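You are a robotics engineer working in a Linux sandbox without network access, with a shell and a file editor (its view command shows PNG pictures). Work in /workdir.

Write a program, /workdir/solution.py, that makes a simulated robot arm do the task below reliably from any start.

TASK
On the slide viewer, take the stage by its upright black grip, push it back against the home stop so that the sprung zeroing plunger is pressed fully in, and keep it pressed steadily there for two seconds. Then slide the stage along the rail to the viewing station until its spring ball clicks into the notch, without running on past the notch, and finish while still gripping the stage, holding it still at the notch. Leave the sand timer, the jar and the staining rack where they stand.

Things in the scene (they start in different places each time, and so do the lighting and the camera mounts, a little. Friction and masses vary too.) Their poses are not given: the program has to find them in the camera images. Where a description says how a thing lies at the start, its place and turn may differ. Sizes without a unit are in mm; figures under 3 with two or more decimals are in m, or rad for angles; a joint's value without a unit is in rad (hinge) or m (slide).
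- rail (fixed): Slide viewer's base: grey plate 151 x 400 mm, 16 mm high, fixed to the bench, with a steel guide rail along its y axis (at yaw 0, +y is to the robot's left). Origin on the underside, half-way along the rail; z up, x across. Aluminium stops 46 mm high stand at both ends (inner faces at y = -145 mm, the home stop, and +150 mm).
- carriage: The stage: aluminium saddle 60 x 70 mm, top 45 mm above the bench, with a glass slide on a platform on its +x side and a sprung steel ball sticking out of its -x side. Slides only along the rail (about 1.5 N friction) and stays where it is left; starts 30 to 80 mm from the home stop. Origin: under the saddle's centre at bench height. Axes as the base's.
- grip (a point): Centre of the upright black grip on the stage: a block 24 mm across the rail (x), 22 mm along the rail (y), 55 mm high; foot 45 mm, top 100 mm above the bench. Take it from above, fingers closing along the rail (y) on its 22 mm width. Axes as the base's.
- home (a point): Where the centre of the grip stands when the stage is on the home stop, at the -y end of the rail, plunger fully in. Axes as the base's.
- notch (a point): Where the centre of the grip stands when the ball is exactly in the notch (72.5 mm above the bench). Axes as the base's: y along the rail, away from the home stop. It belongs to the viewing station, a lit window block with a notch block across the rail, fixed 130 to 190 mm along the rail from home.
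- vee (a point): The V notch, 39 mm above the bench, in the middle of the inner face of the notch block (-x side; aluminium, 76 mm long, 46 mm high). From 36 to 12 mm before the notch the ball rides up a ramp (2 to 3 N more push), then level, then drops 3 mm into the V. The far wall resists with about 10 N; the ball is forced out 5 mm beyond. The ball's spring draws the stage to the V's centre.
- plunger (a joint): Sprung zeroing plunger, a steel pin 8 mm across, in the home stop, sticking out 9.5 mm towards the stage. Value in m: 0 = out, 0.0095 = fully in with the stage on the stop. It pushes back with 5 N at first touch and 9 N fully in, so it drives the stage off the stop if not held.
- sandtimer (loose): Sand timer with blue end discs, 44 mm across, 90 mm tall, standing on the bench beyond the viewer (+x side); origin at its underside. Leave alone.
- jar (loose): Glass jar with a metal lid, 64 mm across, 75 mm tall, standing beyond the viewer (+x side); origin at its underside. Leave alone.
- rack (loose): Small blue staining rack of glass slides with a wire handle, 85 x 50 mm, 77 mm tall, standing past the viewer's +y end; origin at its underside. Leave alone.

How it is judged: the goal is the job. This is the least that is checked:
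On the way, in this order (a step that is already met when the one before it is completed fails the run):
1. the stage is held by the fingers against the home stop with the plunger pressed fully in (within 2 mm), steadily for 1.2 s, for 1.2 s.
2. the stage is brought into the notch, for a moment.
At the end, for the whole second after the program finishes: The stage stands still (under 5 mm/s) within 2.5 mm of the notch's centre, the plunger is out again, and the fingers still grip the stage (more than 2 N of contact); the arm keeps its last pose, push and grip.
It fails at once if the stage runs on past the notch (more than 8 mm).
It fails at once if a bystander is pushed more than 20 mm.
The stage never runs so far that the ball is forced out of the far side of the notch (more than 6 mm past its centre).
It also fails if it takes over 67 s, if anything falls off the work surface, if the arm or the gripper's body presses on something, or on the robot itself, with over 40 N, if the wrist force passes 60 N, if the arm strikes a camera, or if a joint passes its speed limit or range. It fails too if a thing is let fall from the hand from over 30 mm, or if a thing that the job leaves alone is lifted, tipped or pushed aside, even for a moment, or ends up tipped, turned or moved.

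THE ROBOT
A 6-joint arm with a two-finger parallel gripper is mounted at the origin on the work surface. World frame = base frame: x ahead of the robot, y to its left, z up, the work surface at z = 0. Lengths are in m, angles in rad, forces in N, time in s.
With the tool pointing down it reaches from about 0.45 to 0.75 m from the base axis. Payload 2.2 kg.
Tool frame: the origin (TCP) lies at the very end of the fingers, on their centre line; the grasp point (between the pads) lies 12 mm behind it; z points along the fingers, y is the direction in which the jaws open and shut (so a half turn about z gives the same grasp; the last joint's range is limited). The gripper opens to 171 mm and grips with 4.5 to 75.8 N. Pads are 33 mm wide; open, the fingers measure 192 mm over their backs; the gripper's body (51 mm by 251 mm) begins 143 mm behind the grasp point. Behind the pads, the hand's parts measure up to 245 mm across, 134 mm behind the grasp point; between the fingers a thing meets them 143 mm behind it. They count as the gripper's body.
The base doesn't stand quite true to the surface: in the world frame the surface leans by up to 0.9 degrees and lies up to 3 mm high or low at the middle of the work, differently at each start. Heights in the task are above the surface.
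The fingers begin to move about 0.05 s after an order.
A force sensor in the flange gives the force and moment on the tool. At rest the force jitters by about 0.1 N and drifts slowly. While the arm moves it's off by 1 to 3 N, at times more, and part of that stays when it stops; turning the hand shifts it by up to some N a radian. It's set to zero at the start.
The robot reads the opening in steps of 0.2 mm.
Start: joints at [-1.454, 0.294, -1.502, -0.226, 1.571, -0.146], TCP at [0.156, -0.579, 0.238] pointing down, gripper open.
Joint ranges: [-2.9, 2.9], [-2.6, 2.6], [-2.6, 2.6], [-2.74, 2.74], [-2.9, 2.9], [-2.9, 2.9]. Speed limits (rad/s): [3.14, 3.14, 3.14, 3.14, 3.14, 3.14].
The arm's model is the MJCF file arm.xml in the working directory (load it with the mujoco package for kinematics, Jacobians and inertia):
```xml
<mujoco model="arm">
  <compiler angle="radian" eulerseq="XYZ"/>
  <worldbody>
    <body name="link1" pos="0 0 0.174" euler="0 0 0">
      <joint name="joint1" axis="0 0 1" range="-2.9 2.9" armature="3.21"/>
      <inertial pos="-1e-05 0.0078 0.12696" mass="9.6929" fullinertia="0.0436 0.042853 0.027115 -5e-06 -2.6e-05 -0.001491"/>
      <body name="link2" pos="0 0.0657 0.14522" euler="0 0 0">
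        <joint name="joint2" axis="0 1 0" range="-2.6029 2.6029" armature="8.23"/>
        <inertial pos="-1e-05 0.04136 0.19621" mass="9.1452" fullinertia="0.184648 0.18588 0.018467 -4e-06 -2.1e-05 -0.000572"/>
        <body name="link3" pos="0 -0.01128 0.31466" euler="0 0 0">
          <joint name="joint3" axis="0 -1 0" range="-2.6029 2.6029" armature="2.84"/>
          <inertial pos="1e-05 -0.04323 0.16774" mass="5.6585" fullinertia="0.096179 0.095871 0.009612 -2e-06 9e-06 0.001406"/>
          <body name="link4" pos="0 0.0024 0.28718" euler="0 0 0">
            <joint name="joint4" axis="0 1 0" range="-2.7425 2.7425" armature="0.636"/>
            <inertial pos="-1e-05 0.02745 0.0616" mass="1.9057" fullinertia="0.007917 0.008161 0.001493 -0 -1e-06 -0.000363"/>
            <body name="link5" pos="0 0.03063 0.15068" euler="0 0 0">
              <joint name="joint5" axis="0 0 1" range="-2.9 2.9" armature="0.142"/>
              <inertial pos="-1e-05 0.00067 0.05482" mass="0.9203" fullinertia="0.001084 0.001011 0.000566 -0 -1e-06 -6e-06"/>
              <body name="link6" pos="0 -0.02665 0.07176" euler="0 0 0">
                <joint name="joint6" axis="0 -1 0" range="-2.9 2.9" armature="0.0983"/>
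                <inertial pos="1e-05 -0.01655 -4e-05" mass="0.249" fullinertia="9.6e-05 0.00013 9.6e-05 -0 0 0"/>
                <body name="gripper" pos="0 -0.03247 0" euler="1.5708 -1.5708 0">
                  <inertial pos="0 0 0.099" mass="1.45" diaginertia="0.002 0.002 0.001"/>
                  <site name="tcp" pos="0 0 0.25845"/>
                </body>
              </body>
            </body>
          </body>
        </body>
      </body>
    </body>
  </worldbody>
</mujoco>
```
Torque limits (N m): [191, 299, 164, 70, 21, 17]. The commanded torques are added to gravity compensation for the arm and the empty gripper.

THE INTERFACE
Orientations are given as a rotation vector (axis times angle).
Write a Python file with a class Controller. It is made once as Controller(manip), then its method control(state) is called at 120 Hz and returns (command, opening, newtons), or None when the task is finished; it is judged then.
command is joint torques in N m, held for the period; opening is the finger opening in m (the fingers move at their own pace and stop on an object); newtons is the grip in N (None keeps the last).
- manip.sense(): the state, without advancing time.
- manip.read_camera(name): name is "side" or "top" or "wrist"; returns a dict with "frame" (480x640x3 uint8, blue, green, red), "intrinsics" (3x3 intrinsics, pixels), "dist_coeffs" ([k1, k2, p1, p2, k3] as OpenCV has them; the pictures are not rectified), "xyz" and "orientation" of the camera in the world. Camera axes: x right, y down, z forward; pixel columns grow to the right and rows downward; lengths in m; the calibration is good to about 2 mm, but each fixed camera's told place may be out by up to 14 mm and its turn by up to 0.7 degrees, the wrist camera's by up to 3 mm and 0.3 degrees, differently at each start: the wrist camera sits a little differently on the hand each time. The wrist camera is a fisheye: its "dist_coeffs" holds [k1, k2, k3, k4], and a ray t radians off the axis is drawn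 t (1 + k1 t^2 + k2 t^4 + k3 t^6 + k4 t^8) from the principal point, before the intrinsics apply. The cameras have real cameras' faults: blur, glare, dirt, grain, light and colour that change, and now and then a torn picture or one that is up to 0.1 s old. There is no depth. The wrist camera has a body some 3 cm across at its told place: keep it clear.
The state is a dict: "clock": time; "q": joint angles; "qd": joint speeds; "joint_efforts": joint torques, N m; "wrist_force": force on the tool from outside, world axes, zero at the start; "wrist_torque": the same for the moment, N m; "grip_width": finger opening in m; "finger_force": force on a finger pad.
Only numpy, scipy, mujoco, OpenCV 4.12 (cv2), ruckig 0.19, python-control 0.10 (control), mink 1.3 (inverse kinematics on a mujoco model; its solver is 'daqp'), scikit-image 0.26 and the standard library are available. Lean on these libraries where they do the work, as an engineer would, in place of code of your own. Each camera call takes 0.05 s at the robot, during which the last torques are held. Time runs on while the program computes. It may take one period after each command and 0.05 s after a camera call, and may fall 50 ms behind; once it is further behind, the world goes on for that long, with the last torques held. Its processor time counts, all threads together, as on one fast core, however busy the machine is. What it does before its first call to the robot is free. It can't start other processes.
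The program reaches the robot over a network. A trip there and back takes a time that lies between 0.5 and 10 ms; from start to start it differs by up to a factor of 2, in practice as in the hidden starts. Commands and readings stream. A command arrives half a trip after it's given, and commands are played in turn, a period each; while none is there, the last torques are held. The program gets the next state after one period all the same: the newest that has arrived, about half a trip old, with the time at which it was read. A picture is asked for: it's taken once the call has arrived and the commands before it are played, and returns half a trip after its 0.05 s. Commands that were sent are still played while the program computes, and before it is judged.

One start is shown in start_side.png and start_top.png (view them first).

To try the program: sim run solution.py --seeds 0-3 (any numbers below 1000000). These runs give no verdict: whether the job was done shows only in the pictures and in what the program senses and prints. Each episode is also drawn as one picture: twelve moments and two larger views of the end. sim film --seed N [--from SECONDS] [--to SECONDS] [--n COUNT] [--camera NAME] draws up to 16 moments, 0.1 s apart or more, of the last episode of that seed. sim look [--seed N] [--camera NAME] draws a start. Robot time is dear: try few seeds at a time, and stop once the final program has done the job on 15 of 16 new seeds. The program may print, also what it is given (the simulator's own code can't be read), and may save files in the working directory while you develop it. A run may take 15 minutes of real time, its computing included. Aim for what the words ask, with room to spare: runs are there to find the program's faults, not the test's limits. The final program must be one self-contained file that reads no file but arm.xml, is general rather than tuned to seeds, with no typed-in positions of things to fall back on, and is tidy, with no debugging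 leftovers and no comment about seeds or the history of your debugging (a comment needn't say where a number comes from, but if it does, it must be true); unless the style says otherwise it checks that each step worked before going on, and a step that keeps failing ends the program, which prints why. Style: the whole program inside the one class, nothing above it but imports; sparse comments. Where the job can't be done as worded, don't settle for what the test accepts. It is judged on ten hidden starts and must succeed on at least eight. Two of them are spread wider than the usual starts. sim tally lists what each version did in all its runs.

View /workdir/start_side.png

View /workdir/start_top.png

```bash
cd /workdir; ls -la; cat arm.xml | head -5; sim --help; nproc
```

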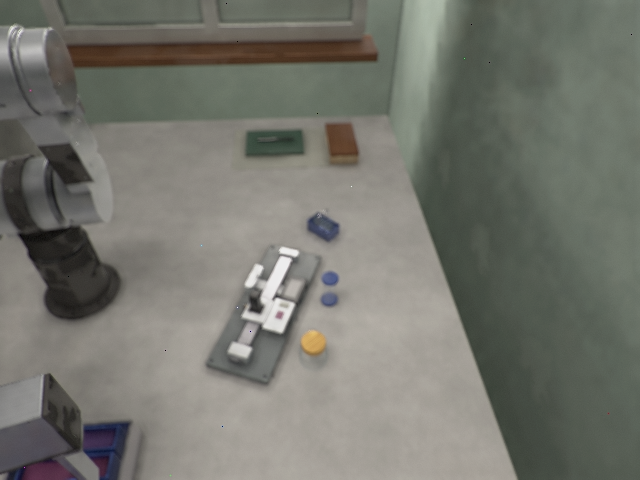

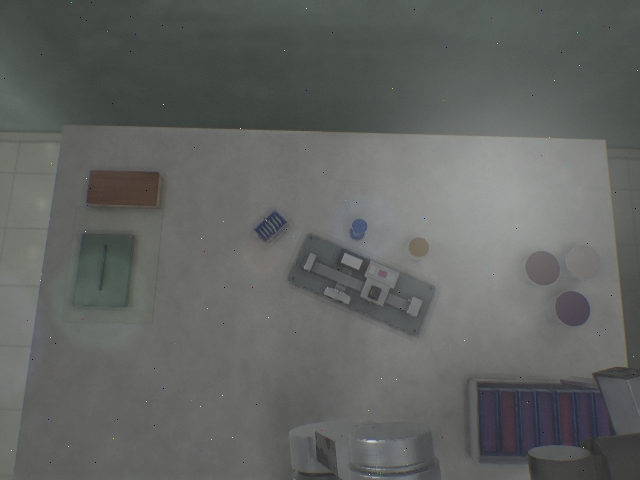

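```text
total 680
drwxr-xr-x  3 agent agent   4096 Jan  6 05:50 .
drwxr-xr-x 23 root  root    4096 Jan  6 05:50 ..
-rw-r--r--  1 agent agent   2104 Jan  1  1970 arm.xml
drwxr-xr-x  2 agent agent   4096 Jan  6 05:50 pics
-rw-r--r--  1 agent agent 335379 Jan  1  1970 start_side.png
-rw-r--r--  1 agent agent 340237 Jan  1  1970 start_top.png
<mujoco model="arm">
  <compiler angle="radian" eulerseq="XYZ"/>
  <worldbody>
    <body name="link1" pos="0 0 0.174" euler="0 0 0">
      <joint name="joint1" axis="0 0 1" range="-2.9 2.9" armature="3.21"/>
usage: sim [-h] {run,look,film,tally} ...

positional arguments:
  {run,look,film,tally}

options:
  -h, --help            show this help message and exit
4
```

```bash
cd /workdir; for c in run look film tally; do sim $c --help; done; ls pics; for s in 1 2 3 4 5 6; do sim look --seed $s --camera top; done; sim look --seed 1 --camera wrist; ls pics
```

```text
usage: sim run [-h] [--seeds SEEDS] [--film] program

positional arguments:
  program

options:
  -h, --help     show this help message and exit
  --seeds SEEDS
  --film
usage: sim look [-h] [--seed SEED] [--camera CAMERA]

options:
  -h, --help       show this help message and exit
  --seed SEED
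  --camera CAMERA
usage: sim film [-h] [--seed SEED] [--from START] [--to STOP] [--n N]
                [--camera CAMERA]

options:
  -h, --help       show this help message and exit
  --seed SEED
  --from START
  --to STOP
  --n N
  --camera CAMERA
usage: sim tally [-h] [program]

positional arguments:
  program

options:
  -h, --help  show this help message and exit
picture: /workdir/pics/look_1.png
picture: /workdir/pics/look_2.png
picture: /workdir/pics/look_3.png
picture: /workdir/pics/look_4.png
picture: /workdir/pics/look_5.png
picture: /workdir/pics/look_6.png
picture: /workdir/pics/look_7.png
look_1.png
look_2.png
look_3.png
look_4.png
look_5.png
look_6.png
look_7.png
```

```bash
cd /workdir; python -c "
import cv2,numpy as np
I=[cv2.imread(f'pics/look_{i}.png') for i in range(1,8)]
print([i.shape for i in I])
cv2.imwrite('m.png',np.vstack([np.hstack(I[0:3]),np.hstack(I[3:6])]))"
```

View /workdir/m.png

View /workdir/pics/look_7.png

```text
[(480, 640, 3), (480, 640, 3), (480, 640, 3), (480, 640, 3), (480, 640, 3), (480, 640, 3), (480, 640, 3)]
```

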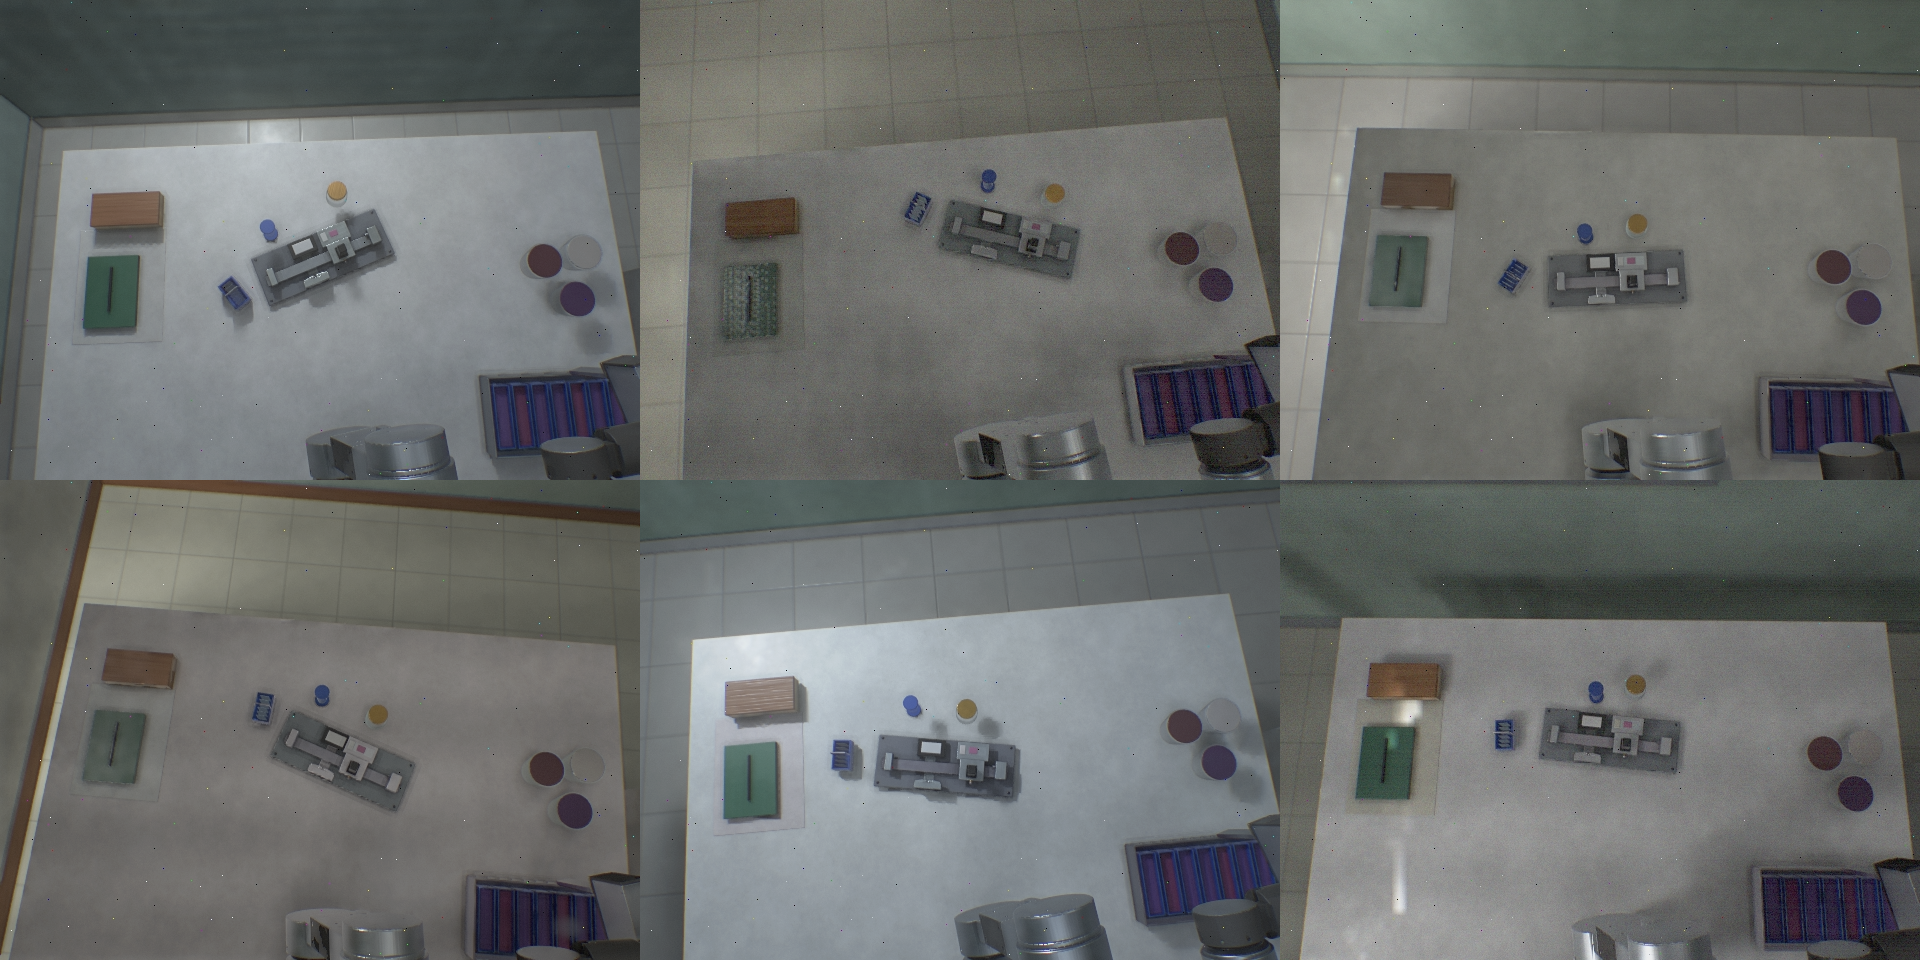

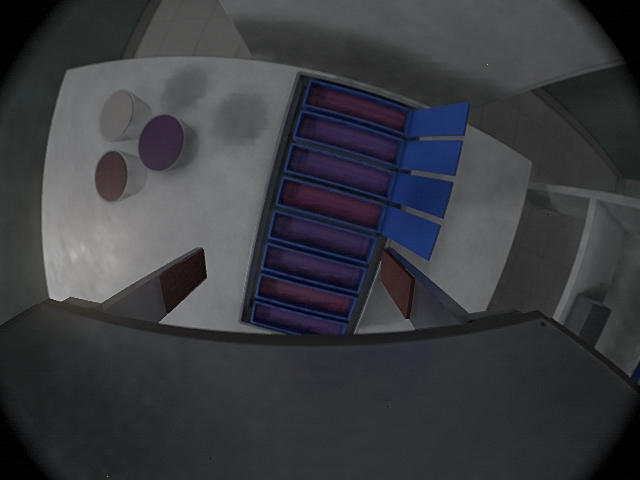

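```bash
cd /workdir; mkdir -p data; cat > probe0.py <<'E'
import numpy as np, pickle, mujoco,os
class Controller:
    def __init__(s,m):
        s.m=m; s.n=0
    def control(s,st):
        print(st)
        d={c:s.m.read_camera(c) for c in('top','side','wrist')}
        for c in d: print(c,{k:v for k,v in d[c].items() if k!='frame'})
        print(os.getcwd())
        pickle.dump((st,d),open('data/p0.pkl','wb'))
        return None
E
sim run probe0.py --seeds 1; python -c "
import mujoco,numpy as np,pickle
from scipy.spatial.transform import Rotation as R
np.set_printoptions(precision=4,suppress=True)
st,c=pickle.load(open('data/p0.pkl','rb'))
m=mujoco.MjModel.from_xml_path('arm.xml');d=mujoco.MjData(m);d.qpos[:]=st['q'];mujoco.mj_forward(m,d)
p=d.site_xpos[0];T=d.site_xmat[0].reshape(3,3);print(p,T)
print(T.T@(c['wrist']['xyz']-p),T.T@R.from_rotvec(c['wrist']['orientation']).as_matrix())
"
```

```text
seed 1: ran (1.46 s)
  peaks (forces smoothed over 0.04 s; joint_speed as a share of its limit): {'wrist_N': 2.94, 'joint_speed': 0.04}
  printed:
    {'clock': 0.0, 'q': array([-1.45443799,  0.30239787, -1.51287579, -0.21983218,  1.57074914,
           -0.1462956 ]), 'qd': array([-2.43216601e-04,  2.53658360e-04, -1.11864841e-03, -5.88323942e-05,
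            1.40181585e-03,  1.08291942e-03]), 'joint_efforts': array([ 5.44291461e-01, -4.42146830e+01,  2.85947865e+01, -6.73880320e+00,
            3.42654184e-02,  8.80749701e-03]), 'wrist_force': array([0., 0., 0.]), 'wrist_torque': array([0.00845408, 0.00563573, 0.00318559]), 'finger_force': 0.0, 'grip_width': 0.17138}
    top {'intrinsics': array([[462.02      ,   0.        , 323.15333333],
           [  0.        , 462.16      , 241.62666667],
           [  0.        ,   0.        ,   1.        ]]), 'dist_coeffs': array([ 5.900e-03, -4.444e-02, -1.500e-04, -7.000e-05,  3.001e-02]), 'xyz': array([0.33243364, 0.04755658, 1.35495775]), 'orientation': array([-2.06796774,  2.15011767, -0.20626129])}
    side {'intrinsics': array([[461.45333333,   0.        , 319.5       ],
           [  0.        , 461.45333333, 239.5       ],
           [  0.        ,   0.        ,   1.        ]]), 'dist_coeffs': array([-0.,  0.,  0.,  0.,  0.]), 'xyz': array([ 0.55630621, -0.79919228,  0.92884952]), 'orientation': array([-2.36628592,  0.13444293, -0.00579822])}
    wrist {'intrinsics': array([[265.145,   0.   , 315.96 ],
           [  0.   , 265.475, 238.75 ],
           [  0.   ,   0.   ,   1.   ]]), 'dist_coeffs': array([-1.84e-02, -1.22e-03, -1.33e-03,  4.00e-05]), 'xyz': array([ 0.15335649, -0.65404585,  0.46449636]), 'orientation': array([ 0.40744524, -3.06633467, -0.35543885])}
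    /workdir
1 run
[ 0.155  -0.5728  0.2271] [[ 0.2596 -0.9657 -0.0029]
 [-0.9654 -0.2596  0.0245]
 [-0.0244 -0.0035 -0.9997]]
[ 0.0722  0.0218 -0.2393] [[ 0.0013 -0.9788 -0.2046]
 [ 1.      0.001   0.0015]
 [-0.0012 -0.2047  0.9788]]
```

```bash
cd /workdir; cat > probe1.py <<'E'
import numpy as np, pickle, mujoco,time
from scipy.spatial.transform import Rotation as Rot
class Controller:
    DT=1/120
    def __init__(s,m):
        s.manip=m
        s.model=mujoco.MjModel.from_xml_path('arm.xml'); s.data=mujoco.MjData(s.model)
        s.gen=None; s.log=[]; s.pics=[]; s.I=np.zeros(6); s.opening=0.171
    def fk(s,q):
        s.data.qpos[:]=q; mujoco.mj_kinematics(s.model,s.data); mujoco.mj_comPos(s.model,s.data)
        J=np.zeros((6,6)); mujoco.mj_jacSite(s.model,s.data,J[:3],J[3:],0)
        return s.data.site_xpos[0].copy(), s.data.site_xmat[0].reshape(3,3).copy(),J
    def ik(s,p,R,q):
        q=q.copy()
        for i in range(50):
            p0,R0,J=s.fk(q); e=np.r_[p-p0,Rot.from_matrix(R@R0.T).as_rotvec()]
            if np.abs(e).max()<1e-7:break
            dq=np.linalg.solve(J,e); q+=dq*min(1,0.3/np.abs(dq).max())
        return q
    def down(s,yaw): return Rot.from_euler('z',yaw).as_matrix()@np.diag([1.,-1,-1])
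    def move(s,q1,T):
        q0=s.qr.copy(); n=int(T/s.DT)
        for i in range(1,n+1):
            u=i/n
            s.qr=q0+(q1-q0)*(10*u**3-15*u**4+6*u**5); s.vr=(q1-q0)*30*u*u*(1-u)**2/T; s.ar=(q1-q0)*60*u*(1-u)*(1-2*u)/T/T
            yield
    def wait(s,T):
        for i in range(int(T/s.DT)): yield
    def snap(s,c):
        d=s.manip.read_camera(c); d['name']=c; d['q']=s.st['q']; s.pics.append(d); yield from s.wait(.1)
    def job(s):
        yield from s.wait(.2)
        for c in('top','top','side'): yield from s.snap(c)
        yield from s.move(s.ik([.58,0,.27],s.down(0),s.qr),2.5)
        yield from s.wait(.4)
        yield from s.snap('wrist')
        yield from s.move(s.ik([.55,0,.15],s.down(0),s.qr),1.2)
        yield from s.wait(.4)
        yield from s.snap('wrist')
        yield from s.snap('wrist')
        yield from s.move(s.ik([.55,0.04,.15],s.down(0),s.qr),2)
        yield from s.wait(.4)
        yield from s.snap('wrist')
        pickle.dump((s.log,s.pics),open('data/p1_%d.pkl'%time.time_ns(),'wb'))
    def control(s,st):
        s.st=st
        if s.gen is None:
            s.qr=st['q'].copy(); s.vr=np.zeros(6); s.ar=np.zeros(6); s.gen=s.job()
        try: next(s.gen)
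        except StopIteration: return None
        s.data.qpos[:]=st['q']; s.data.qvel[:]=s.vr; mujoco.mj_forward(s.model,s.data)
        M=np.zeros((6,6)); mujoco.mj_fullM(s.model,M,s.data.qM) if hasattr(s.data,'qM') else mujoco.mj_fullM(s.model,s.data,M)
        e=s.qr-st['q']; w=22
        s.I+=e*s.DT*w*w*4
        tau=M@(s.ar+w*w*e+1.6*w*(s.vr-st['qd'])+s.I)
        s.log.append(dict(st,qr=s.qr.copy(),vr=s.vr.copy(),tau=tau,ff=M@s.ar))
        return tau,s.opening,20
E
python -c "import mujoco;print(mujoco.__version__, mujoco.mj_fullM.__doc__)"; sim run probe1.py --seeds 1-2; ls data pics
```

```text
3.10.0 mj_fullM(m: mujoco._structs.MjModel, d: mujoco._structs.MjData, dst: typing.Annotated[numpy.typing.NDArray[numpy.float64], "[m, n]", "flags.writeable", "flags.c_contiguous"]) -> None

Convert sparse inertia matrix into full (i.e. dense) matrix.

seed 1: stopped at 0.00 s: the program stopped with an error, or used up its computing time (0.0 s)
  peaks (forces smoothed over 0.04 s; joint_speed as a share of its limit): {'wrist_N': 0.0, 'joint_speed': 0.0}
  printed:
    Traceback (most recent call last):
      File "/workdir/probe1.py", line 52, in control
        M=np.zeros((6,6)); mujoco.mj_fullM(s.model,M,s.data.qM) if hasattr(s.data,'qM') else mujoco.mj_fullM(s.model,s.data,M)
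                           ~~~~~~~~~~~~~~~^^^^^^^^^^^^^^^^^^^^^
    TypeError: mj_fullM(): incompatible function arguments. The following argument types are supported:
        1. (m: mujoco._structs.MjModel, d: mujoco._structs.MjData, dst: typing.Annotated[numpy.typing.NDArray[numpy.float64], "[m, n]", "flags.writeable", "flags.c_contiguous"]) -> None
    
    Invoked with: <mujoco._structs.MjModel object at 0x7fb838951af0>, array([[0., 0., 0., 0., 0., 0.],
           [0., 0., 0., 0., 0., 0.],
           [0., 0., 0., 0., 0., 0.],
           [0., 0., 0., 0., 0., 0.],
           [0., 0., 0., 0., 0., 0.],
           [0., 0., 0., 0., 0., 0.]]), array([ 5.17454459e+00,  1.10514536e+01, -2.68276849e-01,  4.06011725e+00,
           -1.24766896e+00, -5.17188248e-02,  8.14215887e-01, -3.85031589e-01,
            3.71641791e-01,  2.24017767e-02,  1.81379912e-01,  3.06336087e-06,
           -8.37923116e-06,  1.00156749e-05,  1.41418446e-01,  9.94300004e-02,
            4.54045487e-07, -1.83027678e-07,  2.78903490e-07,  1.85068848e-07,
           -1.12368074e-03])
seed 2: stopped at 0.00 s: the program stopped with an error, or used up its computing time (0.0 s)
  peaks (forces smoothed over 0.04 s; joint_speed as a share of its limit): {'wrist_N': 0.0, 'joint_speed': 0.0}
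  printed:
    Traceback (most recent call last):
      File "/workdir/probe1.py", line 52, in control
        M=np.zeros((6,6)); mujoco.mj_fullM(s.model,M,s.data.qM) if hasattr(s.data,'qM') else mujoco.mj_fullM(s.model,s.data,M)
                           ~~~~~~~~~~~~~~~^^^^^^^^^^^^^^^^^^^^^
    TypeError: mj_fullM(): incompatible function arguments. The following argument types are supported:
        1. (m: mujoco._structs.MjModel, d: mujoco._structs.MjData, dst: typing.Annotated[numpy.typing.NDArray[numpy.float64], "[m, n]", "flags.writeable", "flags.c_contiguous"]) -> None
    
    Invoked with: <mujoco._structs.MjModel object at 0x7f29e2dbc470>, array([[0., 0., 0., 0., 0., 0.],
           [0., 0., 0., 0., 0., 0.],
           [0., 0., 0., 0., 0., 0.],
           [0., 0., 0., 0., 0., 0.],
           [0., 0., 0., 0., 0., 0.],
           [0., 0., 0., 0., 0., 0.]]), array([ 5.17440157e+00,  1.10513960e+01, -2.68290584e-01,  4.06011573e+00,
           -1.24763939e+00, -5.17171396e-02,  8.14215887e-01, -3.85030830e-01,
            3.71628797e-01,  2.24039871e-02,  1.81379912e-01, -9.63755759e-07,
            7.21568080e-07, -6.47027310e-07,  1.41414883e-01,  9.94300004e-02,
            4.54044413e-07, -9.77617721e-08,  1.93847596e-07,  2.70090479e-07,
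           -1.12368129e-03])
2 run
data:
p0.pkl

pics:
look_1.png
look_2.png
look_3.png
look_4.png
look_5.png
look_6.png
look_7.png
```

```bash
cd /workdir; sed -i 's/mujoco.mj_fullM(s.model,M,s.data.qM) if .* else //' probe1.py; sim run probe1.py --seeds 1-2; ls data pics
cat > an1.py <<'E'
import pickle,glob,numpy as np,cv2
try:
  import matplotlib; print('mpl')
except Exception as e: print(e)
np.set_printoptions(precision=3,suppress=True,linewidth=170)
ims=[]
for f in sorted(glob.glob('data/p1_*')):
    log,pics=pickle.load(open(f,'rb'))
    ims.append(np.hstack([p['frame'] for p in pics[3:6]]))
    for l in log[::20]: print('%.2f'%l['clock'],(l['qr']-l['q'])*1e3,l['tau']-l['ff'],l['wrist_force'])
cv2.imwrite('m.png',np.vstack(ims))
E
python an1.py
```

View /workdir/m.png

```text
seed 1: ran (9.46 s)
  peaks (forces smoothed over 0.04 s; joint_speed as a share of its limit): {'wrist_N': 2.82, 'joint_speed': 0.31}
seed 2: ran (9.46 s)
  peaks (forces smoothed over 0.04 s; joint_speed as a share of its limit): {'wrist_N': 2.8, 'joint_speed': 0.31}
seed 1 drawn, picture: /workdir/pics/film_5_1.png
seed 2 drawn, picture: /workdir/pics/film_5_2.png
2 run
data:
p0.pkl
p1_1799214746545302760.pkl
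p1_1799214746625981034.pkl

pics:
film_5_1.png
film_5_2.png
look_1.png
look_2.png
look_3.png
look_4.png
look_5.png
look_6.png
look_7.png
mpl
0.00 [0. 0. 0. 0. 0. 0.] [ 0.038 -0.149  0.17  -0.017 -0.008 -0.004] [0. 0. 0.]
0.17 [ 0.011  0.07  -0.091  0.068  0.014  0.025] [-0.003  0.709 -0.457  0.083  0.006 -0.001] [-0.274  0.331  0.308]
0.43 [ 0.021  0.097 -0.126  0.101  0.002  0.001] [ 0.103  1.778 -0.947  0.219  0.001  0.004] [-0.347  0.368  0.01 ]
0.66 [ 0.013  0.096 -0.13   0.094  0.025  0.011] [ 0.046  1.553 -0.919  0.227  0.002 -0.001] [-0.114  0.236  0.133]
0.82 [ 0.733 -0.23  -0.081  0.361  0.266 -0.03 ] [ 1.896 -1.454 -0.734  0.39   0.082 -0.002] [-1.011  0.529 -0.069]
0.99 [ 0.248 -0.823  0.291  1.571  0.363 -0.134] [ 1.807 -4.557  0.44   0.976  0.103 -0.011] [-0.889 -0.065  0.303]
1.16 [ 0.08  -0.288  0.969  1.334  0.406 -0.329] [ 2.046 -4.191  2.402  0.868  0.14  -0.031] [-1.909 -0.896 -0.937]
1.32 [-0.014 -0.045  0.612  0.771  0.357 -0.662] [ 2.281 -4.11   1.966  0.958  0.168 -0.065] [ 0.184 -0.179  0.823]
1.49 [ 0.012 -0.096  0.222  0.345  0.287 -1.094] [ 2.379 -4.957  2.075  0.932  0.178 -0.112] [0.042 0.377 0.617]
1.66 [ 0.01  -0.053  0.028  0.166  0.17  -1.639] [ 2.523 -5.039  1.985  0.951  0.186 -0.189] [ 0.554  2.322 -0.99 ]
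1.82 [ 0.026 -0.027 -0.007  0.121  0.023 -0.873] [ 2.706 -4.939  1.777  1.019  0.189 -0.158] [2.654 2.541 2.174]
1.99 [ 0.005 -0.003  0.     0.079 -0.106 -0.229] [ 2.347 -5.082  1.899  1.007  0.162 -0.159] [2.132 2.942 0.444]
2.16 [ 0.046 -0.011 -0.008 -0.021 -0.229 -0.044] [ 2.555 -4.617  1.808  1.005  0.148 -0.162] [ 3.611  4.798 -0.777]
2.33 [ 0.015  0.074  0.058 -0.082 -0.324  0.024] [ 2.428 -4.478  1.926  0.956  0.115 -0.162] [3.113 5.01  0.874]
2.49 [ 0.028  0.081  0.055 -0.108 -0.367  0.026] [ 2.392 -3.853  1.965  0.927  0.09  -0.159] [2.563 6.671 0.15 ]
2.66 [ 0.06   0.039  0.083 -0.126 -0.383  0.022] [ 1.938 -4.164  2.344  0.822  0.057 -0.157] [1.971 5.887 1.232]
2.83 [ 0.033  0.051  0.066 -0.098 -0.313 -0.004] [ 2.052 -3.85   2.228  0.853  0.041 -0.159] [1.597 5.932 0.778]
2.99 [ 0.015  0.003  0.008 -0.062 -0.202 -0.037] [ 1.831 -4.451  2.295  0.827  0.026 -0.164] [1.167 5.617 0.279]
3.16 [ 0.033 -0.023  0.019 -0.038  0.007 -0.068] [ 1.679 -4.655  2.385  0.801  0.032 -0.165] [1.656 5.383 0.446]
3.33 [-0.142  0.039 -0.043 -0.023  0.012 -0.053] [ 1.501 -4.023  2.242  0.802  0.038 -0.162] [1.496 5.52  0.658]
3.49 [-0.161  0.026 -0.018 -0.025  0.005 -0.06 ] [ 1.276 -3.787  2.09   0.854  0.03  -0.164] [1.57  5.532 0.599]
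3.71 [-0.163  0.017 -0.013 -0.041  0.013 -0.067] [ 0.916 -3.664  2.162  0.813  0.017 -0.168] [1.691 5.755 0.332]
3.88 [-0.404  1.238 -2.45  -4.583 -0.016 -0.071] [-0.975  6.359 -3.45  -1.096 -0.033 -0.16 ] [1.17  5.956 1.519]
4.04 [-0.754  0.572 -1.029 -3.269 -0.017  0.097] [-2.034  4.248 -2.756 -0.968 -0.049 -0.161] [1.79  6.525 1.142]
4.21 [-0.365  0.083 -0.38  -1.516 -0.008  0.029] [-1.588  3.23  -2.584 -1.121 -0.044 -0.163] [2.346 5.192 0.177]
4.38 [-0.121  0.084 -0.19  -0.683  0.032 -0.001] [-1.594  4.283 -2.824 -1.093 -0.047 -0.166] [2.175 5.315 1.229]
4.54 [-0.078  0.124 -0.13  -0.156  0.009 -0.009] [-1.486  4.192 -2.879 -1.036 -0.044 -0.164] [2.025 5.76  0.363]
4.71 [ 0.013  0.156 -0.014  0.232  0.008 -0.008] [-1.469  3.793 -2.421 -0.925 -0.044 -0.17 ] [ 1.975  5.183 -0.668]
4.88 [-0.022  0.083  0.02   0.406  0.014  0.011] [-1.78   3.909 -2.279 -0.909 -0.049 -0.162] [2.102 5.73  1.235]
5.04 [ 0.002 -0.124  0.371  0.387  0.008  0.002] [-1.586  3.093 -1.828 -0.761 -0.04  -0.166] [1.897 5.594 1.258]
5.21 [-0.022 -0.079  0.31   0.44   0.01   0.001] [-1.725  2.966 -1.604 -0.677 -0.049 -0.162] [2.118 5.672 1.476]
5.42 [-0.024 -0.07   0.302  0.465  0.004 -0.003] [-1.829  3.359 -1.37  -0.557 -0.055 -0.168] [2.016 5.718 1.376]
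5.64 [ 0.032 -0.08   0.287  0.458  0.012 -0.001] [-1.468  2.96  -1.026 -0.474 -0.031 -0.163] [2.02  5.787 1.314]
5.81 [ 0.734 -0.038  0.354  0.479  0.011  0.699] [ 1.736  2.725 -0.36  -0.381  0.055 -0.09 ] [1.797 5.679 1.497]
5.97 [0.776 0.122 0.545 0.524 0.019 3.567] [ 1.555  3.861  0.213 -0.294  0.051  0.167] [0.553 5.573 0.867]
6.14 [0.354 0.19  0.974 0.646 0.036 3.764] [ 1.797  3.95   2.28  -0.231  0.055  0.17 ] [1.268 5.576 0.258]
6.31 [0.131 0.088 0.822 0.786 0.008 1.452] [1.841 3.977 2.04  0.015 0.066 0.171] [1.089 5.34  0.024]
6.47 [0.029 0.01  0.361 0.995 0.009 0.506] [1.708 4.267 1.994 0.31  0.057 0.168] [ 2.453  5.094 -0.308]
6.64 [-0.005 -0.024  0.203  1.203  0.006  0.199] [1.633 4.168 2.055 0.694 0.05  0.174] [1.894 5.408 0.614]
6.81 [ 0.037 -0.033  0.135  1.333 -0.011  0.037] [1.715 3.885 2.126 0.941 0.052 0.165] [2.096 5.841 0.137]
6.97 [-0.001 -0.006  0.078  0.591 -0.028  0.009] [1.537 3.508 2.164 0.86  0.048 0.17 ] [1.888 5.787 0.753]
7.14 [-0.005 -0.025  0.017  0.213 -0.048 -0.034] [1.572 3.802 2.114 0.879 0.041 0.164] [1.295 5.235 0.63 ]
7.31 [-0.016 -0.02   0.016  0.086 -0.047 -0.019] [1.793 3.372 2.307 0.808 0.057 0.166] [1.031 5.148 0.741]
7.47 [-0.008  0.013  0.012  0.05  -0.009 -0.049] [1.59  3.546 2.143 0.846 0.044 0.165] [0.976 5.09  0.655]
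7.64 [ 0.009 -0.002 -0.032  0.051 -0.009 -0.026] [1.516 3.477 2.127 0.868 0.046 0.163] [1.001 4.95  0.554]
7.81 [ 0.001 -0.038 -0.028 -0.015 -0.005 -0.019] [1.628 3.881 2.149 0.863 0.055 0.167] [1.204 5.13  0.64 ]
7.97 [-0.017 -0.008 -0.044 -0.027  0.014 -0.033] [1.458 3.92  2.166 0.862 0.041 0.161] [1.283 4.969 0.649]
0.00 [0. 0. 0. 0. 0. 0.] [ 0.066  0.24  -0.133  0.005 -0.003  0.003] [0. 0. 0.]
0.17 [ 0.02   0.083 -0.1    0.081 -0.008  0.004] [ 0.23   1.066 -0.418  0.121  0.013 -0.001] [-0.107 -0.132 -0.03 ]
0.43 [ 0.021  0.098 -0.132  0.104  0.007  0.013] [ 0.252  1.317 -0.841  0.213  0.003  0.   ] [ 0.092 -0.45  -0.067]
0.66 [ 0.018  0.104 -0.127  0.113 -0.003  0.01 ] [ 0.199  1.708 -0.912  0.245  0.001  0.001] [ 0.334 -0.313  0.035]
0.82 [ 0.739 -0.217 -0.076  0.369  0.247 -0.003] [ 2.035 -1.574 -0.67   0.457  0.093 -0.002] [-0.547 -0.621  0.323]
0.99 [ 0.258 -0.828  0.313  1.551  0.346 -0.121] [ 1.789 -4.297  0.551  0.903  0.097 -0.01 ] [-1.022 -0.868  0.653]
1.16 [ 0.043 -0.312  0.962  1.337  0.375 -0.313] [ 2.067 -4.241  2.546  0.822  0.127 -0.024] [-1.84  -1.225  0.565]
1.32 [ 0.015 -0.048  0.617  0.731  0.326 -0.646] [ 2.309 -3.839  1.917  0.941  0.152 -0.065] [-1.682 -1.941 -0.91 ]
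1.49 [ 0.039 -0.027  0.202  0.315  0.246 -1.082] [ 2.259 -4.621  1.998  0.925  0.165 -0.109] [ 0.558 -1.647 -0.749]
1.66 [ 0.058 -0.063  0.005  0.176  0.135 -1.631] [ 2.683 -5.156  1.91   0.991  0.169 -0.178] [-0.92  -1.641 -0.664]
1.82 [-0.007 -0.02  -0.034  0.116 -0.024 -0.915] [ 2.506 -5.152  1.915  1.03   0.158 -0.157] [ 1.962 -0.289 -0.811]
1.99 [ 0.055 -0.043 -0.024  0.084 -0.165 -0.284] [ 2.618 -4.946  1.864  0.988  0.151 -0.163] [-1.026  1.317 -0.677]
2.16 [ 0.041  0.01   0.029 -0.014 -0.319 -0.063] [ 2.425 -4.99   2.019  0.986  0.114 -0.16 ] [1.171 1.428 0.238]
2.33 [ 0.023  0.055  0.049 -0.093 -0.378  0.012] [ 2.374 -4.537  1.867  0.955  0.083 -0.162] [ 0.678  2.205 -0.186]
2.49 [ 0.048  0.081  0.039 -0.106 -0.459  0.04 ] [ 2.383 -4.337  1.997  0.939  0.053 -0.153] [-0.315  2.208  0.169]
2.66 [ 0.029  0.071  0.027 -0.124 -0.442  0.028] [ 2.035 -4.327  2.172  0.862  0.016 -0.158] [-1.408  2.515 -0.056]
2.83 [-0.005  0.016  0.058 -0.122 -0.408 -0.019] [ 2.092 -3.481  2.048  0.901  0.003 -0.158] [-1.74   2.197 -0.613]
2.99 [ 0.031 -0.001  0.026 -0.052 -0.268 -0.024] [ 1.902 -3.511  2.217  0.871 -0.016 -0.164] [0.291 1.378 0.038]
3.16 [ 0.018 -0.006 -0.014 -0.037 -0.07  -0.05 ] [ 1.79  -3.894  1.925  0.895 -0.015 -0.162] [-0.18   0.745  0.337]
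3.33 [-0.155  0.025 -0.025 -0.019 -0.046 -0.054] [ 1.531 -3.875  2.086  0.844 -0.026 -0.166] [-0.022  0.498  0.678]
3.49 [-0.159  0.027 -0.003 -0.042 -0.064 -0.056] [ 1.183 -3.357  2.148  0.822 -0.039 -0.163] [0.031 0.522 0.386]
3.71 [-0.181  0.03  -0.021 -0.068 -0.071 -0.04 ] [ 1.335 -4.024  2.156  0.803 -0.029 -0.172] [0.029 0.837 0.663]
3.88 [-0.411  1.243 -2.452 -4.557 -0.076 -0.074] [-0.878  6.272 -3.305 -1.123 -0.092 -0.16 ] [-0.271  1.388  2.321]
4.04 [-0.758  0.577 -0.996 -3.256 -0.104  0.08 ] [-1.761  4.074 -2.538 -1.004 -0.127 -0.161] [1.496 1.016 1.142]
4.21 [-0.306  0.09  -0.368 -1.495 -0.065  0.042] [-1.6    2.679 -2.446 -1.166 -0.12  -0.167] [-0.561  2.422  1.156]
4.38 [-0.137  0.043 -0.244 -0.678 -0.063 -0.014] [-1.504  3.383 -2.803 -1.095 -0.132 -0.168] [-0.578  1.34   0.484]
4.54 [-0.056  0.125 -0.156 -0.161 -0.05  -0.015] [-1.563  3.759 -2.861 -1.015 -0.13  -0.162] [-0.899  1.363  0.669]
4.71 [-0.005  0.147  0.017  0.198 -0.05   0.011] [-1.468  3.645 -2.525 -0.964 -0.124 -0.16 ] [0.016 0.894 0.44 ]
4.88 [-0.003  0.11   0.035  0.384 -0.061  0.021] [-1.497  3.945 -2.299 -0.882 -0.134 -0.157] [0.422 1.399 0.341]
5.04 [-0.024 -0.104  0.392  0.381 -0.066  0.026] [-1.764  3.578 -1.98  -0.76  -0.153 -0.159] [ 0.129  1.909 -0.013]
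5.21 [-0.02  -0.06   0.324  0.432 -0.057  0.035] [-1.774  3.357 -1.572 -0.678 -0.15  -0.157] [0.173 1.639 0.482]
5.42 [-0.    -0.061  0.294  0.448 -0.068  0.04 ] [-1.413  3.586 -1.344 -0.566 -0.143 -0.158] [0.041 1.935 0.472]
5.64 [ 0.141 -0.035  0.297  0.45  -0.098  0.005] [-1.115  3.347 -1.218 -0.466 -0.147 -0.156] [-0.055  2.047  0.677]
5.81 [ 0.843 -0.016  0.352  0.464 -0.053  0.722] [ 2.138  2.683 -0.503 -0.428 -0.051 -0.087] [-0.105  1.662  0.71 ]
5.97 [ 0.676  0.145  0.535  0.529 -0.049  3.568] [ 1.605  3.89   0.174 -0.283 -0.068  0.177] [-0.528  1.819  0.584]
6.14 [ 0.3    0.133  0.998  0.622 -0.029  3.684] [ 1.875  3.904  2.365 -0.282 -0.067  0.17 ] [-0.297  1.27   0.303]
6.31 [ 0.105  0.095  0.793  0.818 -0.053  1.405] [ 1.605  3.69   2.064 -0.052 -0.068  0.166] [ 0.275  0.544 -0.151]
6.47 [ 0.048  0.007  0.375  0.979 -0.041  0.51 ] [ 1.627  3.946  2.109  0.251 -0.075  0.171] [-0.904  1.273 -0.044]
6.64 [-0.032 -0.021  0.184  1.185 -0.081  0.212] [ 1.495  3.637  2.298  0.608 -0.086  0.17 ] [-0.912  1.53   0.152]
6.81 [ 0.018 -0.043  0.169  1.362 -0.085  0.075] [ 1.977  3.754  2.255  0.926 -0.079  0.167] [0.848 1.176 0.766]
6.97 [ 0.015 -0.026  0.098  0.624 -0.071  0.007] [ 1.798  4.332  2.331  0.831 -0.084  0.169] [-0.663  1.103  0.32 ]
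7.14 [ 0.014 -0.043  0.015  0.232 -0.097 -0.031] [ 1.876  3.5    2.165  0.821 -0.091  0.166] [0.21  1.641 0.628]
7.31 [-0.015  0.032  0.014  0.085 -0.091 -0.027] [ 1.585  3.887  2.281  0.818 -0.111  0.164] [-0.882  1.312  0.697]
7.47 [ 0.016  0.006 -0.01   0.044 -0.087 -0.039] [ 1.796  3.905  2.2    0.849 -0.104  0.159] [-0.971  1.628  0.336]
7.64 [ 0.007  0.004 -0.01   0.036 -0.069 -0.035] [ 1.575  3.783  2.117  0.89  -0.116  0.164] [-0.717  1.578  0.184]
7.81 [-0.024  0.006 -0.008  0.036 -0.054 -0.043] [ 1.548  4.119  2.08   0.871 -0.116  0.161] [-0.791  1.55  -0.006]
7.97 [-0.029 -0.027 -0.018  0.024 -0.076 -0.042] [ 1.433  3.931  2.01   0.898 -0.128  0.163] [-0.823  1.462  0.227]
```

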